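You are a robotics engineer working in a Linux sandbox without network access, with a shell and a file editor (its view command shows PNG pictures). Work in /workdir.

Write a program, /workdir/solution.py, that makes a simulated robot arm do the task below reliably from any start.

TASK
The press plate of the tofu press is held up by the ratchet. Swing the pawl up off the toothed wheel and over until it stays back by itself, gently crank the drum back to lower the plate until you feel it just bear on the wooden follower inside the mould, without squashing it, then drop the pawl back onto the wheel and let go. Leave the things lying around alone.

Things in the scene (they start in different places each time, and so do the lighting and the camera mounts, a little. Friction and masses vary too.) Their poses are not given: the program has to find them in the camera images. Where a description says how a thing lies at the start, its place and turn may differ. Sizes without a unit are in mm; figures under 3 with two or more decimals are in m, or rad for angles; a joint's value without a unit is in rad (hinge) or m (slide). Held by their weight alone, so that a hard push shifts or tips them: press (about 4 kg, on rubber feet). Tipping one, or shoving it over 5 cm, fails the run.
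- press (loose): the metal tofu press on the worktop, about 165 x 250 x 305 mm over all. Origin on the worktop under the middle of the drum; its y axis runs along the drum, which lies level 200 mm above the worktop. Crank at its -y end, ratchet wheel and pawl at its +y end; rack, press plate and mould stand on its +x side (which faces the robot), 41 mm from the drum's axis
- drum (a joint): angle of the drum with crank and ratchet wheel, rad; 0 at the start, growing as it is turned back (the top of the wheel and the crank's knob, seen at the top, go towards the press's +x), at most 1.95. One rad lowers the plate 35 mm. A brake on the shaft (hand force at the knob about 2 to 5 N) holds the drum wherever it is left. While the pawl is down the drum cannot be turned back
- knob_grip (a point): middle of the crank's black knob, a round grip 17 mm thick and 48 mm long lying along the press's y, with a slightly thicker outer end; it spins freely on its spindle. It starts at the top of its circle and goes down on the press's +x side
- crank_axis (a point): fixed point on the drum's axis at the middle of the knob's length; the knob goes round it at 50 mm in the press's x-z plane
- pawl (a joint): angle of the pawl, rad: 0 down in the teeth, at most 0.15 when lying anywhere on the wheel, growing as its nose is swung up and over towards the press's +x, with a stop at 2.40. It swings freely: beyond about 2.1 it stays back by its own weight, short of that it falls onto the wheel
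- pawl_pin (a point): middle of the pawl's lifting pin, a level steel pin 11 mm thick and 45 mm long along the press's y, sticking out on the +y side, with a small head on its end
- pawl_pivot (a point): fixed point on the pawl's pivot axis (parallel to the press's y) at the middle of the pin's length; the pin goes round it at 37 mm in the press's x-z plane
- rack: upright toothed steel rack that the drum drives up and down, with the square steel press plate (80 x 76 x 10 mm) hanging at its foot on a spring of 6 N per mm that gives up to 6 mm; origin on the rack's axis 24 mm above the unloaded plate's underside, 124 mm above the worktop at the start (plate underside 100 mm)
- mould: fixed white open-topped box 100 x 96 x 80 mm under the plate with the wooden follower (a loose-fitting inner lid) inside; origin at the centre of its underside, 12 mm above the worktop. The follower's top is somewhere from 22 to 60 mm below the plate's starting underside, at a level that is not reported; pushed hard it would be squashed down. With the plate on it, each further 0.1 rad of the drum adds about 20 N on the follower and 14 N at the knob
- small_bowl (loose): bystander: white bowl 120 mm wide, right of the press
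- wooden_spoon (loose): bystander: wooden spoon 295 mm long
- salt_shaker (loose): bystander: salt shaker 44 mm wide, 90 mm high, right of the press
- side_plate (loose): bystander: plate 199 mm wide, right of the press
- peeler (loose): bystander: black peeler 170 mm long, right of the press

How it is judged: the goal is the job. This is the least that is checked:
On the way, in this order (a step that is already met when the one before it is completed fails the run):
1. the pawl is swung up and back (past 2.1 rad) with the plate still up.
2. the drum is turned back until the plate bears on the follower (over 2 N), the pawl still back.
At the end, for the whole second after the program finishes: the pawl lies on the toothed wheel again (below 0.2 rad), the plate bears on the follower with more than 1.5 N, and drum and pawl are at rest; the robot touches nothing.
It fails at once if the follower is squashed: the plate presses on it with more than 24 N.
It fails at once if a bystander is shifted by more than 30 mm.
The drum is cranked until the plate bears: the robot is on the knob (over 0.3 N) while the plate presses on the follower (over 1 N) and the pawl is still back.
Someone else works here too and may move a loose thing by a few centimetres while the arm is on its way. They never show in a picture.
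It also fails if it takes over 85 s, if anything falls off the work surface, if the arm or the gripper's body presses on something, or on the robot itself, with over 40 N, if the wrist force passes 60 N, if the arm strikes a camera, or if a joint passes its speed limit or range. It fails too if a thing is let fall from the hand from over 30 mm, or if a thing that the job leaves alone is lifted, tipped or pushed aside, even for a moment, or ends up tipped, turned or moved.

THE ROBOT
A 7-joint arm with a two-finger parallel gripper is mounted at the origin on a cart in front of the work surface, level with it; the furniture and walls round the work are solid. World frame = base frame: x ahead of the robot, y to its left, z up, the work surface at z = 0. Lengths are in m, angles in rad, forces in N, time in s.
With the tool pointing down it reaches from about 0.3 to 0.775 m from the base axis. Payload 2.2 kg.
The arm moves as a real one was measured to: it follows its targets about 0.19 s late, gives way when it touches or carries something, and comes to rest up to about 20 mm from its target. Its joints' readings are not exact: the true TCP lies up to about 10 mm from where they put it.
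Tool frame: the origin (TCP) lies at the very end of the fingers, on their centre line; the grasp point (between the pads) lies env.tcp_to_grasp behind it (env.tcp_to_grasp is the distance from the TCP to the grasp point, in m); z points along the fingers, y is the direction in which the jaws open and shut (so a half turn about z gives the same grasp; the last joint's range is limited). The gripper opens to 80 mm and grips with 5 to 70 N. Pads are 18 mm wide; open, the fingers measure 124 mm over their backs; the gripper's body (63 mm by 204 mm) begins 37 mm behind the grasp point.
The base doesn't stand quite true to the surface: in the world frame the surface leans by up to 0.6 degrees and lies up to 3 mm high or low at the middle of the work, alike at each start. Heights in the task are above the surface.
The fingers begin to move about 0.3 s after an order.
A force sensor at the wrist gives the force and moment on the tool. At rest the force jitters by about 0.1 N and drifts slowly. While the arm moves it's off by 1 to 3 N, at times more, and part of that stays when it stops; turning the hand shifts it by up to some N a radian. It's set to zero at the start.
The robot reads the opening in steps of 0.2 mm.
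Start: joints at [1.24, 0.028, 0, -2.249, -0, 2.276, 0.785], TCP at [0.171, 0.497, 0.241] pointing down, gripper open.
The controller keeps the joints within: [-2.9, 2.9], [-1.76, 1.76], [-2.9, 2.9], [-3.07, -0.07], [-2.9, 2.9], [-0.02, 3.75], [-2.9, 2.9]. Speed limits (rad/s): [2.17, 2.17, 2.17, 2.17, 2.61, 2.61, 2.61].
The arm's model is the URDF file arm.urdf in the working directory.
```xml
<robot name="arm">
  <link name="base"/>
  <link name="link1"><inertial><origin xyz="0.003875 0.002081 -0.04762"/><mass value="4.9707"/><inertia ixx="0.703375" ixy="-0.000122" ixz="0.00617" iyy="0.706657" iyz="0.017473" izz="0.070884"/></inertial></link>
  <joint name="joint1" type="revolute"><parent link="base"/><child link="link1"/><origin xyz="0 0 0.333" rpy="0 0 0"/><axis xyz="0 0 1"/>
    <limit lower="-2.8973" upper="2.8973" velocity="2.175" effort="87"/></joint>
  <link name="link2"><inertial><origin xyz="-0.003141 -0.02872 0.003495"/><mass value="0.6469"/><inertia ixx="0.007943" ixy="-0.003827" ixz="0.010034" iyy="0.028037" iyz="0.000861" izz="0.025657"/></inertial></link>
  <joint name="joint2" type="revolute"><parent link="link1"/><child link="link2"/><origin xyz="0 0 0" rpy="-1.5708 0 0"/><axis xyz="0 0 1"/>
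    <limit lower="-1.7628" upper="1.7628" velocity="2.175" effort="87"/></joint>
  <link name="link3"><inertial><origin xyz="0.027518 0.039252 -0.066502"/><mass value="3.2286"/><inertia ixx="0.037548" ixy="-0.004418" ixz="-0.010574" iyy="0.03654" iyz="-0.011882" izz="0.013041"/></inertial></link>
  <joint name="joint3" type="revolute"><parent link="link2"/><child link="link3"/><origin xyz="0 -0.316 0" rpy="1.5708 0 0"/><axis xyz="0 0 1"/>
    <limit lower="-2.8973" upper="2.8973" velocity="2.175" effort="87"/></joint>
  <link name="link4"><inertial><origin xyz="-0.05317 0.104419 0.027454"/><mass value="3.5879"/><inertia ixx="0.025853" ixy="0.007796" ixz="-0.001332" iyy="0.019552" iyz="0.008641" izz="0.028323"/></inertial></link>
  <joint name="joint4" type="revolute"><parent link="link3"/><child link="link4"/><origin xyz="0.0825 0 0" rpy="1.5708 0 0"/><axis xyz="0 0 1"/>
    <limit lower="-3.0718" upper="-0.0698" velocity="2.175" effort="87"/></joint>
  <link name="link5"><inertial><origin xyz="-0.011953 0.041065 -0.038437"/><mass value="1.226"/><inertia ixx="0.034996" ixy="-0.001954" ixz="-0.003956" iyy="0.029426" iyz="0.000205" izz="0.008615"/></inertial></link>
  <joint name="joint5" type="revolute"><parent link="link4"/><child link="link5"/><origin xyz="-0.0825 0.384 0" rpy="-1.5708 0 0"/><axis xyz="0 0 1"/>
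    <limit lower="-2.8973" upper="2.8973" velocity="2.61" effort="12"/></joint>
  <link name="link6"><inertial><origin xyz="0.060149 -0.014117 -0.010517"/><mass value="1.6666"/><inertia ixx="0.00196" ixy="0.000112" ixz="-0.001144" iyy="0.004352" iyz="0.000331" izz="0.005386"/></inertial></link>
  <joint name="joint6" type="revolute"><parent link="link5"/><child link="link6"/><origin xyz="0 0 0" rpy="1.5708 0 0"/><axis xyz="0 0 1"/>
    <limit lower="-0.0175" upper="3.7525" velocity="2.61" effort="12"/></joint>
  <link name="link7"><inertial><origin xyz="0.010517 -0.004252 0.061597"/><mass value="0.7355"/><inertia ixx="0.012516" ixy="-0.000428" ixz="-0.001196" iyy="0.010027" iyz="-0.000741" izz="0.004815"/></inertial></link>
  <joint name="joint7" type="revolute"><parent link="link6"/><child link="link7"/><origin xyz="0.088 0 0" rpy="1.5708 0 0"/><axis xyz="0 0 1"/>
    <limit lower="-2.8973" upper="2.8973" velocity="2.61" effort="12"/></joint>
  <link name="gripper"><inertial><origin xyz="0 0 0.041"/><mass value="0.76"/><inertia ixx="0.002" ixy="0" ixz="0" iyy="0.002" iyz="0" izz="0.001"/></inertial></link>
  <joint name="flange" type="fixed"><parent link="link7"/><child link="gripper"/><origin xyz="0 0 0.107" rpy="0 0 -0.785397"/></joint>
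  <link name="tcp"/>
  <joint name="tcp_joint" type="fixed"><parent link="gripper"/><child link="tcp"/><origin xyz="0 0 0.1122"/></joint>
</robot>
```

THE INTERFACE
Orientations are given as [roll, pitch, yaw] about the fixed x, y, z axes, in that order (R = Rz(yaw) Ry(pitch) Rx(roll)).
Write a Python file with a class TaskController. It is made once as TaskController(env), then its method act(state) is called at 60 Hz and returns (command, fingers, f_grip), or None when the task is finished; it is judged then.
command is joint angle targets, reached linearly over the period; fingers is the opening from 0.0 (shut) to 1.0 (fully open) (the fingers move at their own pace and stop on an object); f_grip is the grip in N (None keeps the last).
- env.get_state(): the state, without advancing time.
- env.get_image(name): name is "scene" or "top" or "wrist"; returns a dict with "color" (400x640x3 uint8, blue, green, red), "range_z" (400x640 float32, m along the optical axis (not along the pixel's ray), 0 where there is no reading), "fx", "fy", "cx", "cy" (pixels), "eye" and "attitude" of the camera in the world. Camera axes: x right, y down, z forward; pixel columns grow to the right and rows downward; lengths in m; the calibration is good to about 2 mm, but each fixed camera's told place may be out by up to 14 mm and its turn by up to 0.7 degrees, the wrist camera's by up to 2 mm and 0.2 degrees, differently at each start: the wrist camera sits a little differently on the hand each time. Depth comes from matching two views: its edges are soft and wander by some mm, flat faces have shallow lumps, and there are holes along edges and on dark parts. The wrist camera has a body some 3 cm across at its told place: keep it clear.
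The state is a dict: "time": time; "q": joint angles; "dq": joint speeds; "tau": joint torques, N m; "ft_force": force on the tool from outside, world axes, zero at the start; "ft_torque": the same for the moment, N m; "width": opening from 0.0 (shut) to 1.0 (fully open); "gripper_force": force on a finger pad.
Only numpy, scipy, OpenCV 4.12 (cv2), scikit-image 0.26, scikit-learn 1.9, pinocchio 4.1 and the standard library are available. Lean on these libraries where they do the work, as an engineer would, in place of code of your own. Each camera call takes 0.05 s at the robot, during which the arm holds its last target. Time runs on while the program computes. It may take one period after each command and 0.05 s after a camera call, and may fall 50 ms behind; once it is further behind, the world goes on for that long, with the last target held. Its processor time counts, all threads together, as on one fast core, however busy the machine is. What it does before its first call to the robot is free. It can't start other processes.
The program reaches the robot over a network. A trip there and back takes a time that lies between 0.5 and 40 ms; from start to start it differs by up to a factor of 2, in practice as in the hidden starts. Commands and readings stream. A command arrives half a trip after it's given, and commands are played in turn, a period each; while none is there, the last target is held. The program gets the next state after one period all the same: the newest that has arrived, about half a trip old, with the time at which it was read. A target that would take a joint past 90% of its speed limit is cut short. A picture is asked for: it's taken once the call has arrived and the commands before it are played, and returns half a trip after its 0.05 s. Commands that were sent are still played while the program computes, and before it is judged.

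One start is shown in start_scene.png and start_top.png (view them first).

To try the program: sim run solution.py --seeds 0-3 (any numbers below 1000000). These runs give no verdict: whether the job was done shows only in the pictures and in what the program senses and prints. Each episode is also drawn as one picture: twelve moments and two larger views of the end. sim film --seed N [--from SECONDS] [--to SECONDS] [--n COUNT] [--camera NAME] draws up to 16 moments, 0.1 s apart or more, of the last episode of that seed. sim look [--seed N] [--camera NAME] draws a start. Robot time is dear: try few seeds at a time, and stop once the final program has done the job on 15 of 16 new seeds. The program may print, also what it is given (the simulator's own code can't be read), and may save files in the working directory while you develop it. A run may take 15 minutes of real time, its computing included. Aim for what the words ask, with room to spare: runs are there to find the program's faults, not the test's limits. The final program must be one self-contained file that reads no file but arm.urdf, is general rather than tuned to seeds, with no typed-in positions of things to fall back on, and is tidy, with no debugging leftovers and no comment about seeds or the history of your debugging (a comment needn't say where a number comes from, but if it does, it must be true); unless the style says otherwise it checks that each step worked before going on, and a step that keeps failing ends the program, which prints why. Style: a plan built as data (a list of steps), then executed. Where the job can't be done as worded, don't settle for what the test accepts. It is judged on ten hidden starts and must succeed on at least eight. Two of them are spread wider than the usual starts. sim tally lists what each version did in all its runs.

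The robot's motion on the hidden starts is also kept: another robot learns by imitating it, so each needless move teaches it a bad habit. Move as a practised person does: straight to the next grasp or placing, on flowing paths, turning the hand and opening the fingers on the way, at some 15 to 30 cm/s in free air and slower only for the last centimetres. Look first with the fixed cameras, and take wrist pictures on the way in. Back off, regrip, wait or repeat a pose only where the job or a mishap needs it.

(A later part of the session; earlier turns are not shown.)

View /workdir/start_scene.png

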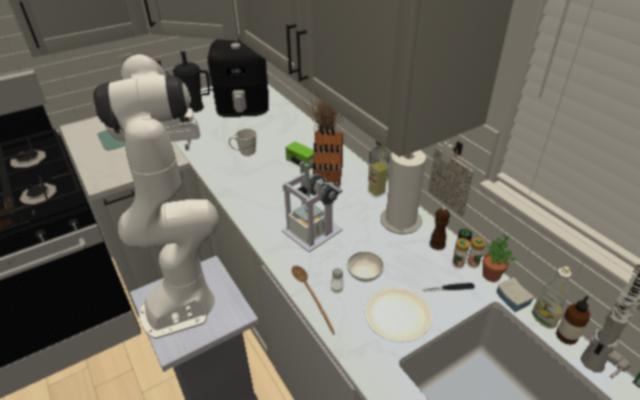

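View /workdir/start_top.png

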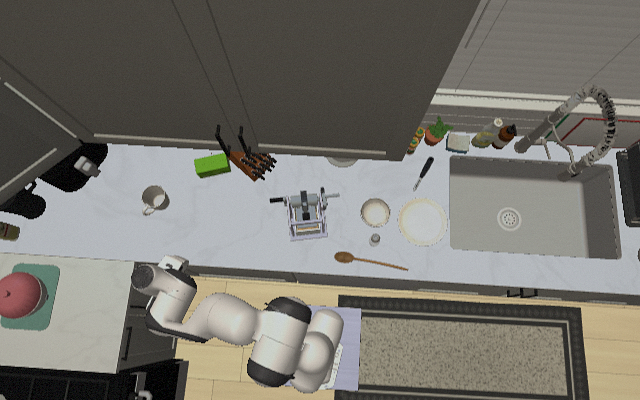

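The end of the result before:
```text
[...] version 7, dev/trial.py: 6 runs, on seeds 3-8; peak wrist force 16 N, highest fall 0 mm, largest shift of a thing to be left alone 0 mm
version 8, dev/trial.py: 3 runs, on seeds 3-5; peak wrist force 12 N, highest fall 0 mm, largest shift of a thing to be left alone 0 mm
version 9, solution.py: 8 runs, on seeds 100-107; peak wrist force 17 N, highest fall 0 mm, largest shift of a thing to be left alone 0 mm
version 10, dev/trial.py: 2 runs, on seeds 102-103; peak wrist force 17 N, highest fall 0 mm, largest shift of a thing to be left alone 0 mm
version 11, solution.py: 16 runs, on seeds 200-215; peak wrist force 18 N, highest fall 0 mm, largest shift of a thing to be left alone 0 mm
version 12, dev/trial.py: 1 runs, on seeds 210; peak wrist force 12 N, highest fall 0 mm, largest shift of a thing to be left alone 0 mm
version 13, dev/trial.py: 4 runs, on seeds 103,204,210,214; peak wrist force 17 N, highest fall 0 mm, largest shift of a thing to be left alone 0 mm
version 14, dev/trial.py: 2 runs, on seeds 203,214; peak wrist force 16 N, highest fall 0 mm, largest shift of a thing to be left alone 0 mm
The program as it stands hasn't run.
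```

```bash
cd /workdir && sed -n 315,540p solution.py
```

```bash
cd /workdir && sim run solution.py --seeds 300-307
```

```text
    ROTOR_INERTIA = np.diag([0.15, 0.15, 0.15, 0.15, 0.04, 0.04, 0.04])
    DELAY = 0.10
    TRIM_RATE = 2.5
    DRIVEN = [0, 1, 3, 4, 5, 6]     # joint 3 stays put, which keeps the elbow upright
    # Balls round the hand, camera and wrist: x, y, z in the tool frame, radius.
    BALLS = np.array([(0, 0.075, -0.075, 0.04), (0, -0.075, -0.075, 0.04), (0.07, 0, -0.09, 0.03),
                      (0, 0, -0.15, 0.055), (0, 0, -0.22, 0.055), (0, 0, -0.28, 0.05)])
    FOREARM_RADIUS = 0.10

    def __init__(self):
        self.model = pin.buildModelFromUrdf("arm.urdf")
        self.data = self.model.createData()
        self.tcp = self.model.getFrameId("tcp")
        self.flange = self.model.getFrameId("gripper")
        self.lower = self.model.lowerPositionLimit + 0.03
        self.upper = self.model.upperPositionLimit - 0.03
        self.history = deque(maxlen=30)
        self.speed = np.zeros(7)
        self.acceleration = np.zeros(7)
        self.friction = np.zeros(7)
        self.trim = np.zeros(7)

    def fk(self, q):
        pin.framesForwardKinematics(self.model, self.data, q)
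        return self.data.oMf[self.tcp].copy()

    def jacobian(self, q, frame):
        return pin.computeFrameJacobian(self.model, self.data, q, frame, pin.LOCAL_WORLD_ALIGNED)

    def ik(self, pose, q, iterations=3):
        q = q.copy()
        for _ in range(iterations):
            now = self.fk(q)
            error = np.r_[pose.translation - now.translation, pin.log3(pose.rotation @ now.rotation.T)]
            jac = self.jacobian(q, self.tcp)[:, self.DRIVEN]
            step = np.linalg.solve(jac.T @ jac + 1e-4 * np.eye(6), jac.T @ error)
            q[self.DRIVEN] += step / max(1.0, np.abs(step).max() / 0.4)
            q = np.clip(q, self.lower, self.upper)
        return q

    def clearance(self, q, obstacles):
        pose = self.fk(q)
        centres = np.vstack([self.BALLS[:, :3] @ pose.rotation.T + pose.translation,
                             self.data.oMi[6].translation])
        distance, _ = obstacles.query(centres, distance_upper_bound=0.2)
        return np.min(distance - np.r_[self.BALLS[:, 3], self.FOREARM_RADIUS])

    def servo(self, wanted, state, free, stalled):
        """Joint targets that bring the arm to wanted.

        Errors are trimmed out only in free air, and motion is allowed for only if not stalled.
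        """
        now = state["time"]
        if self.history:
            speed = 0.0 if stalled else (wanted - self.history[-1][1]) / PERIOD
            change = 0.7 * (speed - self.speed)
            self.speed += change
            self.acceleration += 0.4 * (change / PERIOD - self.acceleration)
        self.history.append((now, wanted))
        jac = self.jacobian(wanted, self.flange)
        stiffness = self.JOINT_STIFFNESS + jac.T @ self.HAND_STIFFNESS @ jac
        damping = self.JOINT_DAMPING + jac.T @ self.HAND_DAMPING @ jac
        if free:
            times, past = zip(*self.history)
            due = np.array([np.interp(now - self.DELAY, times, joint) for joint in np.transpose(past)])
            rate = self.TRIM_RATE / (1 + np.sum(self.speed ** 2) / 0.5)
            self.trim += rate * PERIOD * stiffness @ (due - state["q"])
            self.trim = np.clip(self.trim, -4 * self.FRICTION, 4 * self.FRICTION)
        self.friction += 0.25 * (self.FRICTION * np.tanh(self.speed / 0.01) - self.friction)
        inertia = pin.crba(self.model, self.data, wanted) + self.ROTOR_INERTIA
        torque = inertia @ self.acceleration + damping @ self.speed + self.friction + self.trim
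        return np.clip(wanted + np.linalg.solve(stiffness, torque), self.lower, self.upper)


def smoothstep(u):
    u = np.clip(u, 0.0, 1.0)
    return u * u * (3 - 2 * u)


class Path:
    """A rounded path through control points, timed to land softly, turning the hand on the way."""
    SPEED = 0.27
    JOINT_SPEED = 1.55
    ACCELERATION = 0.7
    LANDING = 0.2           # deceleration over the last centimetres

    def __init__(self, arm, q, points, end_turn, straight=(0.0, 0.0)):
        """Starts at the joints q. The hand does not turn over the straight first and last lengths."""
        start = arm.fk(q)
        knots = np.r_[0, 0, np.linspace(0, 1, len(points)), 1, 1]
        dense = BSpline(knots, np.array([start.translation, *points]), 2)(np.linspace(0, 1, 400))
        along = np.r_[0, np.cumsum(np.linalg.norm(np.diff(dense, axis=0), axis=1))]
        along, distinct = np.unique(along, return_index=True)
        self.length = along[-1]
        self.position = CubicSpline(along, dense[distinct])
        self.start_turn = start.rotation
        self.turn = pin.log3(start.rotation.T @ end_turn)
        self.turning = (straight[0], max(self.length - sum(straight), 0.01))

        s = self.length * smoothstep(np.linspace(0, 1, 60))
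        left = self.length - s
        joints = [q]
        for distance in s[1:]:
            joints.append(arm.ik(self.pose(distance), joints[-1], 1))
        gearing = np.abs(np.gradient(joints, s, axis=0)).max(axis=1)
        bend = np.linalg.norm(np.gradient(self.position(s, 1), s, axis=0), axis=1)
        limit = np.minimum.reduce([
            np.minimum(self.SPEED, self.JOINT_SPEED / (gearing + 1e-6)) ** 2,
            self.ACCELERATION / (bend + 1e-6),
            2 * self.LANDING * left + 2 * self.ACCELERATION * np.maximum(left - 0.05, 0)])
        limit[0] = 0.0
        speed = np.sqrt(np.min(limit + 2 * self.ACCELERATION * np.abs(s[:, None] - s), axis=1))
        times = np.r_[0, np.cumsum(2 * np.diff(s) / (speed[1:] + speed[:-1]))]

        blend = 14              # periods over which changes of speed are rounded off
        ticks = PERIOD * np.arange(int(times[-1] / PERIOD) + blend + 2)
        gone = CubicHermiteSpline(times, s, speed)(np.clip(ticks - PERIOD * blend / 2, 0, times[-1]))
        self.progress = CubicSpline(ticks, ndimage.uniform_filter1d(gone, blend + 1, mode="nearest"))
        self.duration = ticks[-1]

    def gone(self, time):
        return float(self.progress(min(time, self.duration)))

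    def pose(self, distance):
        share = smoothstep((distance - self.turning[0]) / self.turning[1])
        return pin.SE3(self.start_turn @ pin.exp3(share * self.turn), self.position(distance))


class Arc:
    """The circle that a held handle goes round, tied to where the hand took hold of it."""

    def __init__(self, press, handle, angle, wanted, hand):
        self.handle = handle
        self.turn = press.rotation
        self.first = handle.point(angle)
        self.wanted, self.hand = wanted, hand
        fingers = wanted.rotation[:, 2] @ self.turn * (1, 0, 1)
        self.along_pads = fingers / np.linalg.norm(fingers)
        self.slide = 0.0        # how much deeper in the fingers the handle now lies

    def angle(self, hand):
        moved = (hand.translation - self.hand.translation) @ self.turn
        return self.handle.angle_at(self.first + moved - self.slide * self.along_pads)

    def pull(self, angle, aim, wide=0.0):
        """TCP pose that draws the handle from angle towards aim along its tangent, not the chord."""
        base = np.clip(aim, angle - 0.15, angle + 0.15)
        point = (self.handle.point(base) + wide * self.handle.outward(base)
                 + (aim - base) * self.handle.radius * self.handle.tangent(base))
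        moved = point - self.first + self.slide * self.along_pads
        return pin.SE3(self.wanted.rotation, self.wanted.translation + self.turn @ moved)


def grasp_pose(press, handle, angle, tilt, depth):
    """TCP pose with the handle depth behind the fingertips and the hand tilted towards +x."""
    down = np.array([[0.0, -1, 0], [-1, 0, 0], [0, 0, -1]])
    turn = pin.rpy.rpyToMatrix(-handle.lean, tilt, 0.0) @ down
    return press * pin.SE3(turn, handle.point(angle) + depth * turn[:, 2])


def backed_off(pose, distance):
    return pose.translation - distance * pose.rotation[:, 2]


def backed_off_to(pose, height, tuck=0.0):
    """The point at a height behind the fingers, drawn in by tuck towards the robot's base."""
    point = backed_off(pose, max(height - pose.translation[2], 0.0) / -pose.rotation[2, 2])
    point[:2] *= 1 - tuck / np.linalg.norm(point[:2])
    return point


# ---------------------------------------------------------------------------------------------
# Doing the job


class TaskController:
    OPENING = 0.042             # fingers' gap on the way in and out
    STRAIGHT = 0.025            # at least this much of the way in and out runs along the fingers
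    FINGER_DELAY = 0.3
    MAX_FORCE = 18.0            # on the pin; pulling the pawl out of the teeth takes about half of this
    MAX_BRAKE = 5.0
    ROLL_ONSET = 0.9            # the pin rolls along the pads once it has been swung this far

    def __init__(self, env):
        self.env = env
        self.arm = Arm()
        self.model = PressModel()
        self.state = env.get_state()
        self.wanted = self.state["q"].copy()
        self.opening, self.grip_force = MAX_OPENING, None
        self.holding = self.stalled = False
        self.forces = deque([np.zeros(3)], maxlen=5)
        self.force_zero = np.zeros(3)
        self.press = None
        self.tilts, self.tucks = {}, {}
        self.angles = {PIN: 0.0, KNOB: 0.0}
        self.last_handle = None
        self.brake = self.MAX_BRAKE
        self.steps = self.run(PLAN)

    def act(self, state):
        self.state = state
        self.forces.append(state["ft_force"])
        try:
            next(self.steps)
        except StopIteration:
            return None
        command = self.arm.servo(self.wanted, state, not self.holding, self.stalled)
        return command, self.opening / MAX_OPENING, self.grip_force

    def run(self, plan):
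        """Run the steps in turn; after a failure let go and resume at the step it names."""
        names = [step.name for step in plan]
        failures = Counter()
        index = 0
        while index < len(plan):
            step = plan[index]
            try:
                yield from getattr(self, step.action)(**step.args)
                index += 1
            except StepFailed as failure:
                failures[step.name] += 1
                print(f"{step.name}: {failure}")
                yield from self.free_hand()
                if failures[step.name] >= MAX_TRIES:
                    print(f"Stopping: '{step.name}' failed {MAX_TRIES} times.")
```

```text
seed 300: ran (22.53 s, 0.07 s of it while the program computed)
  peaks (forces smoothed over 0.04 s; joint_speed as a share of its limit): {'wrist_N': 12.9, 'joint_speed': 0.6}
  printed:
    The plate bears at 0.94 rad: 7.8 N on the knob, the brake taking 3.2 N.
    Done: the plate bears on the follower and the pawl is back on the wheel.
seed 301: ran (26.17 s, 0.07 s of it while the program computed)
  peaks (forces smoothed over 0.04 s; joint_speed as a share of its limit): {'wrist_N': 12.43, 'joint_speed': 0.62}; upsets: ['press was moved 23 mm at 3.8 s']
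  printed:
    grip the lowered pawl: the hand is not squarely on the pawl pin
    The plate bears at 0.80 rad: 8.5 N on the knob, the brake taking 3.9 N.
    Done: the plate bears on the follower and the pawl is back on the wheel.
seed 302: ran (26.22 s, 0.07 s of it while the program computed)
  peaks (forces smoothed over 0.04 s; joint_speed as a share of its limit): {'wrist_N': 14.4, 'joint_speed': 0.63}; upsets: ['press was moved 35 mm at 3.6 s']
  printed:
    reach the lowered pawl: the press has moved
    The plate bears at 1.54 rad: 8.1 N on the knob, the brake taking 3.0 N.
    Done: the plate bears on the follower and the pawl is back on the wheel.
seed 303: ran (22.93 s, 0.08 s of it while the program computed)
  peaks (forces smoothed over 0.04 s; joint_speed as a share of its limit): {'wrist_N': 13.86, 'joint_speed': 0.63}
  printed:
    The plate bears at 0.88 rad: 8.0 N on the knob, the brake taking 3.4 N.
    Done: the plate bears on the follower and the pawl is back on the wheel.
seed 304: ran (23.77 s)
  peaks (forces smoothed over 0.04 s; joint_speed as a share of its limit): {'wrist_N': 12.0, 'joint_speed': 0.62}
  printed:
    The plate bears at 1.52 rad: 8.4 N on the knob, the brake taking 3.8 N.
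    Done: the plate bears on the follower and the pawl is back on the wheel.
seed 305: ran (24.07 s, 0.09 s of it while the program computed)
  peaks (forces smoothed over 0.04 s; joint_speed as a share of its limit): {'wrist_N': 10.77, 'joint_speed': 0.64}; upsets: ['press was moved 32 mm at 2.7 s']
  printed:
    The plate bears at 1.66 rad: 7.8 N on the knob, the brake taking 3.2 N.
    Done: the plate bears on the follower and the pawl is back on the wheel.
seed 306: ran (23.89 s)
  peaks (forces smoothed over 0.04 s; joint_speed as a share of its limit): {'wrist_N': 16.36, 'joint_speed': 0.63}; upsets: ['press was moved 31 mm at 3.1 s']
  printed:
    reach the lowered pawl: bumped into something near the pawl pin
    The plate bears at 0.70 rad: 8.5 N on the knob, the brake taking 3.9 N.
    Done: the plate bears on the follower and the pawl is back on the wheel.
seed 307: ran (24.38 s, 0.1 s of it while the program computed)
  peaks (forces smoothed over 0.04 s; joint_speed as a share of its limit): {'wrist_N': 16.59, 'joint_speed': 0.64}
  printed:
    The plate bears at 1.50 rad: 9.1 N on the knob, the brake taking 3.7 N.
    Done: the plate bears on the follower and the pawl is back on the wheel.
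seed 300 drawn, picture: /workdir/pics/film_63_300.png
seed 301 drawn, picture: /workdir/pics/film_63_301.png
seed 302 drawn, picture: /workdir/pics/film_63_302.png
seed 303 drawn, picture: /workdir/pics/film_63_303.png
seed 304 drawn, picture: /workdir/pics/film_63_304.png
seed 305 drawn, picture: /workdir/pics/film_63_305.png
seed 306 drawn, picture: /workdir/pics/film_63_306.png
seed 307 drawn, picture: /workdir/pics/film_63_307.png
8 run
```

```bash
cd /workdir && sim run solution.py --seeds 308-315
```

View /workdir/pics/film_63_306.png

```text
seed 308: ran (24.45 s, 0.07 s of it while the program computed)
  peaks (forces smoothed over 0.04 s; joint_speed as a share of its limit): {'wrist_N': 12.52, 'joint_speed': 0.62}; upsets: ['press was moved 21 mm at 3.3 s']
  printed:
    The plate bears at 1.48 rad: 8.4 N on the knob, the brake taking 3.8 N.
    Done: the plate bears on the follower and the pawl is back on the wheel.
seed 309: ran (23.72 s, 0.06 s of it while the program computed)
  peaks (forces smoothed over 0.04 s; joint_speed as a share of its limit): {'wrist_N': 13.57, 'joint_speed': 0.63}
  printed:
    The plate bears at 1.48 rad: 8.5 N on the knob, the brake taking 3.4 N.
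    Done: the plate bears on the follower and the pawl is back on the wheel.
seed 310: ran (23.76 s, 0.06 s of it while the program computed)
  peaks (forces smoothed over 0.04 s; joint_speed as a share of its limit): {'wrist_N': 12.35, 'joint_speed': 0.63}
  printed:
    The plate bears at 1.47 rad: 7.8 N on the knob, the brake taking 3.2 N.
    Done: the plate bears on the follower and the pawl is back on the wheel.
seed 311: ran (24.2 s, 0.06 s of it while the program computed)
  peaks (forces smoothed over 0.04 s; joint_speed as a share of its limit): {'wrist_N': 13.16, 'joint_speed': 0.63}
  printed:
    The plate bears at 1.61 rad: 8.7 N on the knob, the brake taking 3.6 N.
    Done: the plate bears on the follower and the pawl is back on the wheel.
seed 312: ran (23.83 s)
  peaks (forces smoothed over 0.04 s; joint_speed as a share of its limit): {'wrist_N': 13.97, 'joint_speed': 0.63}
  printed:
    The plate bears at 1.15 rad: 7.5 N on the knob, the brake taking 3.0 N.
    Done: the plate bears on the follower and the pawl is back on the wheel.
seed 313: ran (23.4 s, 0.07 s of it while the program computed)
  peaks (forces smoothed over 0.04 s; joint_speed as a share of its limit): {'wrist_N': 11.38, 'joint_speed': 0.63}; upsets: ['press was moved 16 mm at 3.1 s']
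  printed:
    The plate bears at 1.09 rad: 7.4 N on the knob, the brake taking 2.8 N.
    Done: the plate bears on the follower and the pawl is back on the wheel.
seed 314: ran (27.88 s, 0.07 s of it while the program computed)
  peaks (forces smoothed over 0.04 s; joint_speed as a share of its limit): {'wrist_N': 10.93, 'joint_speed': 0.61}; upsets: ['press was moved 18 mm at 13.1 s']
  printed:
    crank until the plate bears: the crank knob is not in the fingers (12.6 mm)
    The plate bears at 1.60 rad: 7.6 N on the knob, the brake taking 3.1 N.
    Done: the plate bears on the follower and the pawl is back on the wheel.
seed 315: ran (22.19 s, 0.09 s of it while the program computed)
  peaks (forces smoothed over 0.04 s; joint_speed as a share of its limit): {'wrist_N': 11.17, 'joint_speed': 0.64}
  printed:
    The plate bears at 0.68 rad: 7.2 N on the knob, the brake taking 2.7 N.
    Done: the plate bears on the follower and the pawl is back on the wheel.
seed 308 drawn, picture: /workdir/pics/film_71_308.png
seed 309 drawn, picture: /workdir/pics/film_71_309.png
seed 310 drawn, picture: /workdir/pics/film_71_310.png
seed 311 drawn, picture: /workdir/pics/film_71_311.png
seed 312 drawn, picture: /workdir/pics/film_71_312.png
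seed 313 drawn, picture: /workdir/pics/film_71_313.png
seed 314 drawn, picture: /workdir/pics/film_71_314.png
seed 315 drawn, picture: /workdir/pics/film_71_315.png
8 run
```

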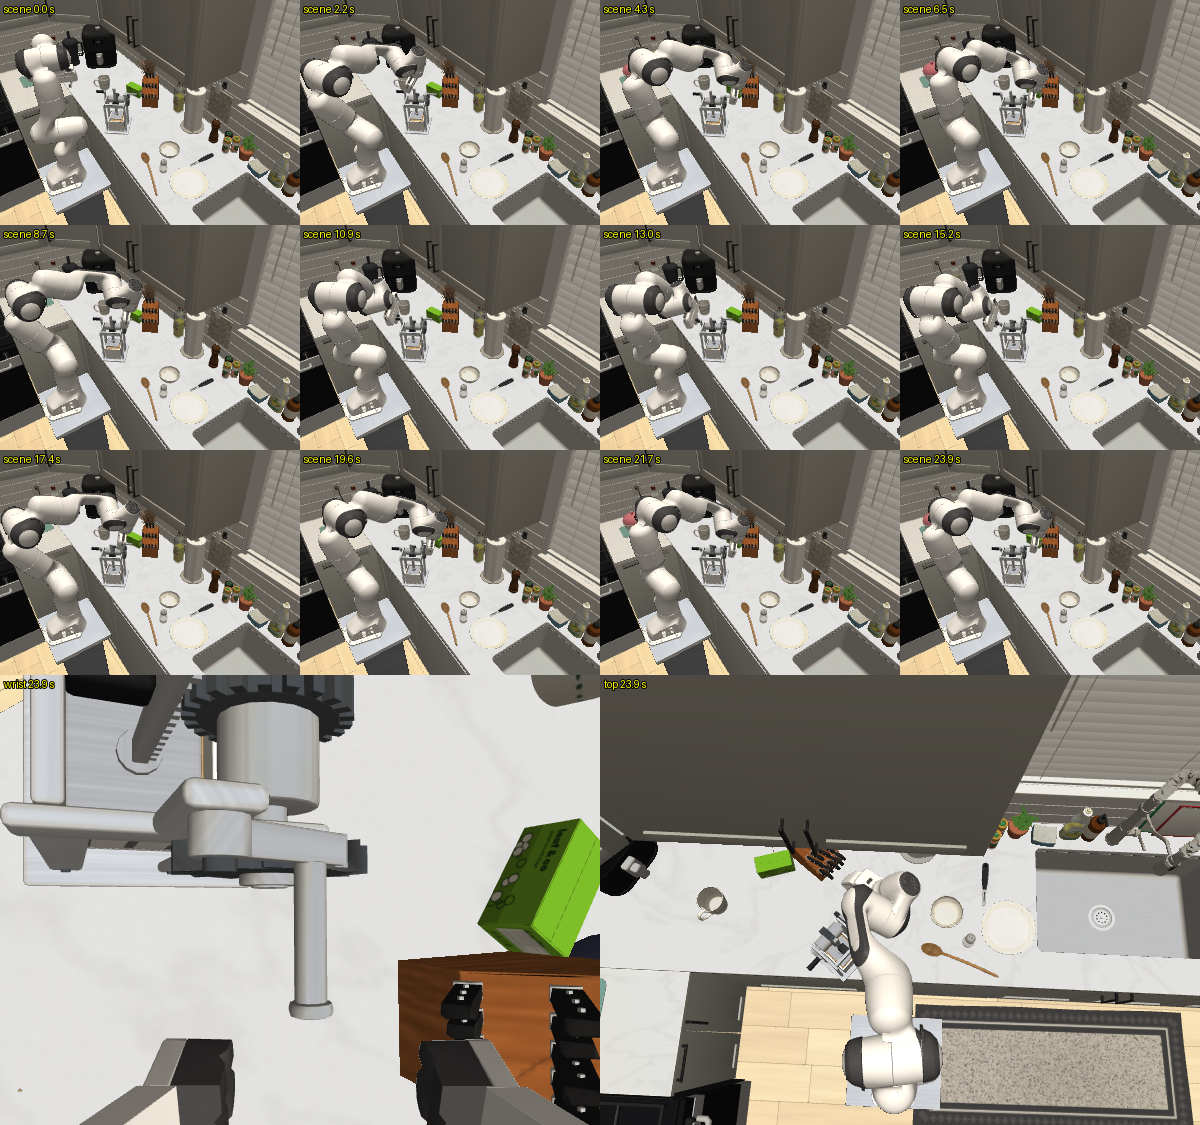

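```bash
cd /workdir && python - <<'E'
import cv2,glob,numpy as np
t=[]
for s in range(300,316):
    im=cv2.imread(glob.glob(f'pics/film_*_{s}.png')[-1])
    w=cv2.resize(im[675:1125,:600],(400,300)); cv2.putText(w,str(s),(300,30),0,1,(0,0,255),2); t.append(w)
cv2.imwrite('dev/ends.png',np.vstack([np.hstack(t[i:i+4]) for i in range(0,16,4)]))
E
sim tally | tail -3; python -m pyflakes solution.py 2>&1 | head -3
```

View /workdir/dev/ends.png

```text
version 13, dev/trial.py: 4 runs, on seeds 103,204,210,214; peak wrist force 17 N, highest fall 0 mm, largest shift of a thing to be left alone 0 mm
version 14, dev/trial.py: 2 runs, on seeds 203,214; peak wrist force 16 N, highest fall 0 mm, largest shift of a thing to be left alone 0 mm
version 15, solution.py as it stands: 16 runs, on seeds 300-315; peak wrist force 17 N, highest fall 0 mm, largest shift of a thing to be left alone 0 mm
```

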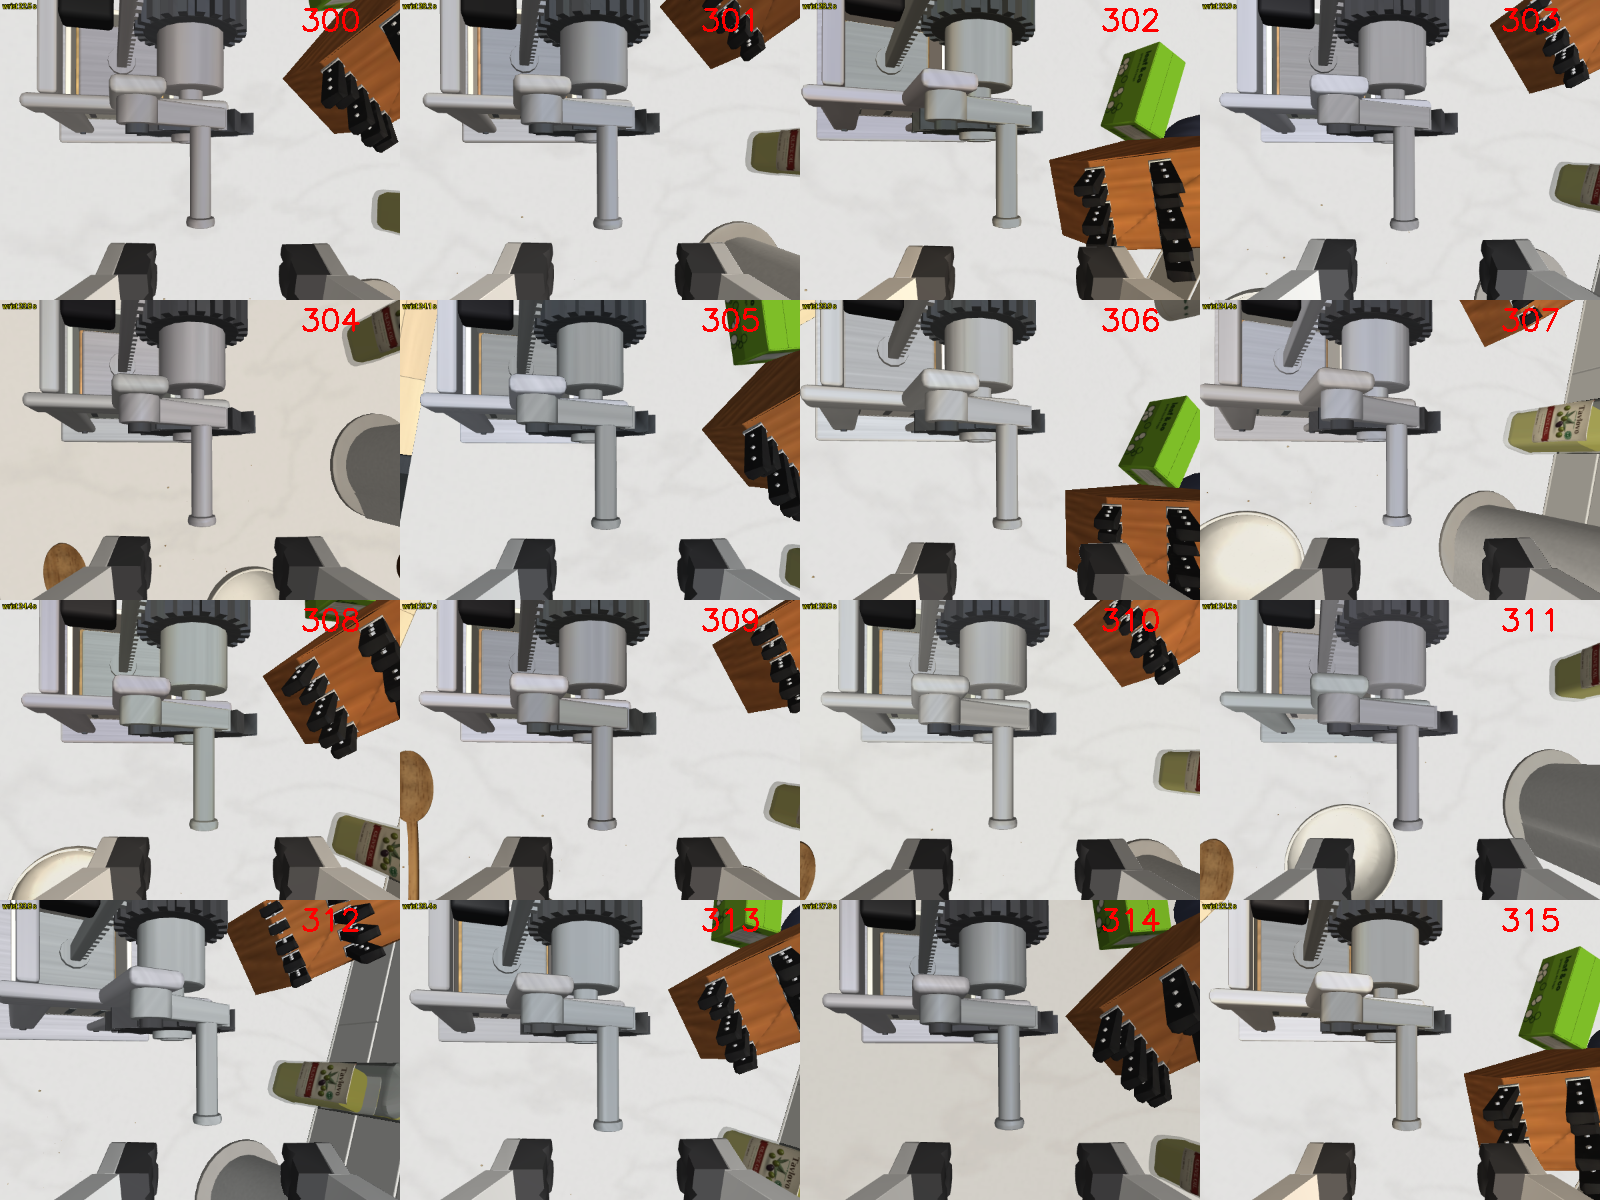

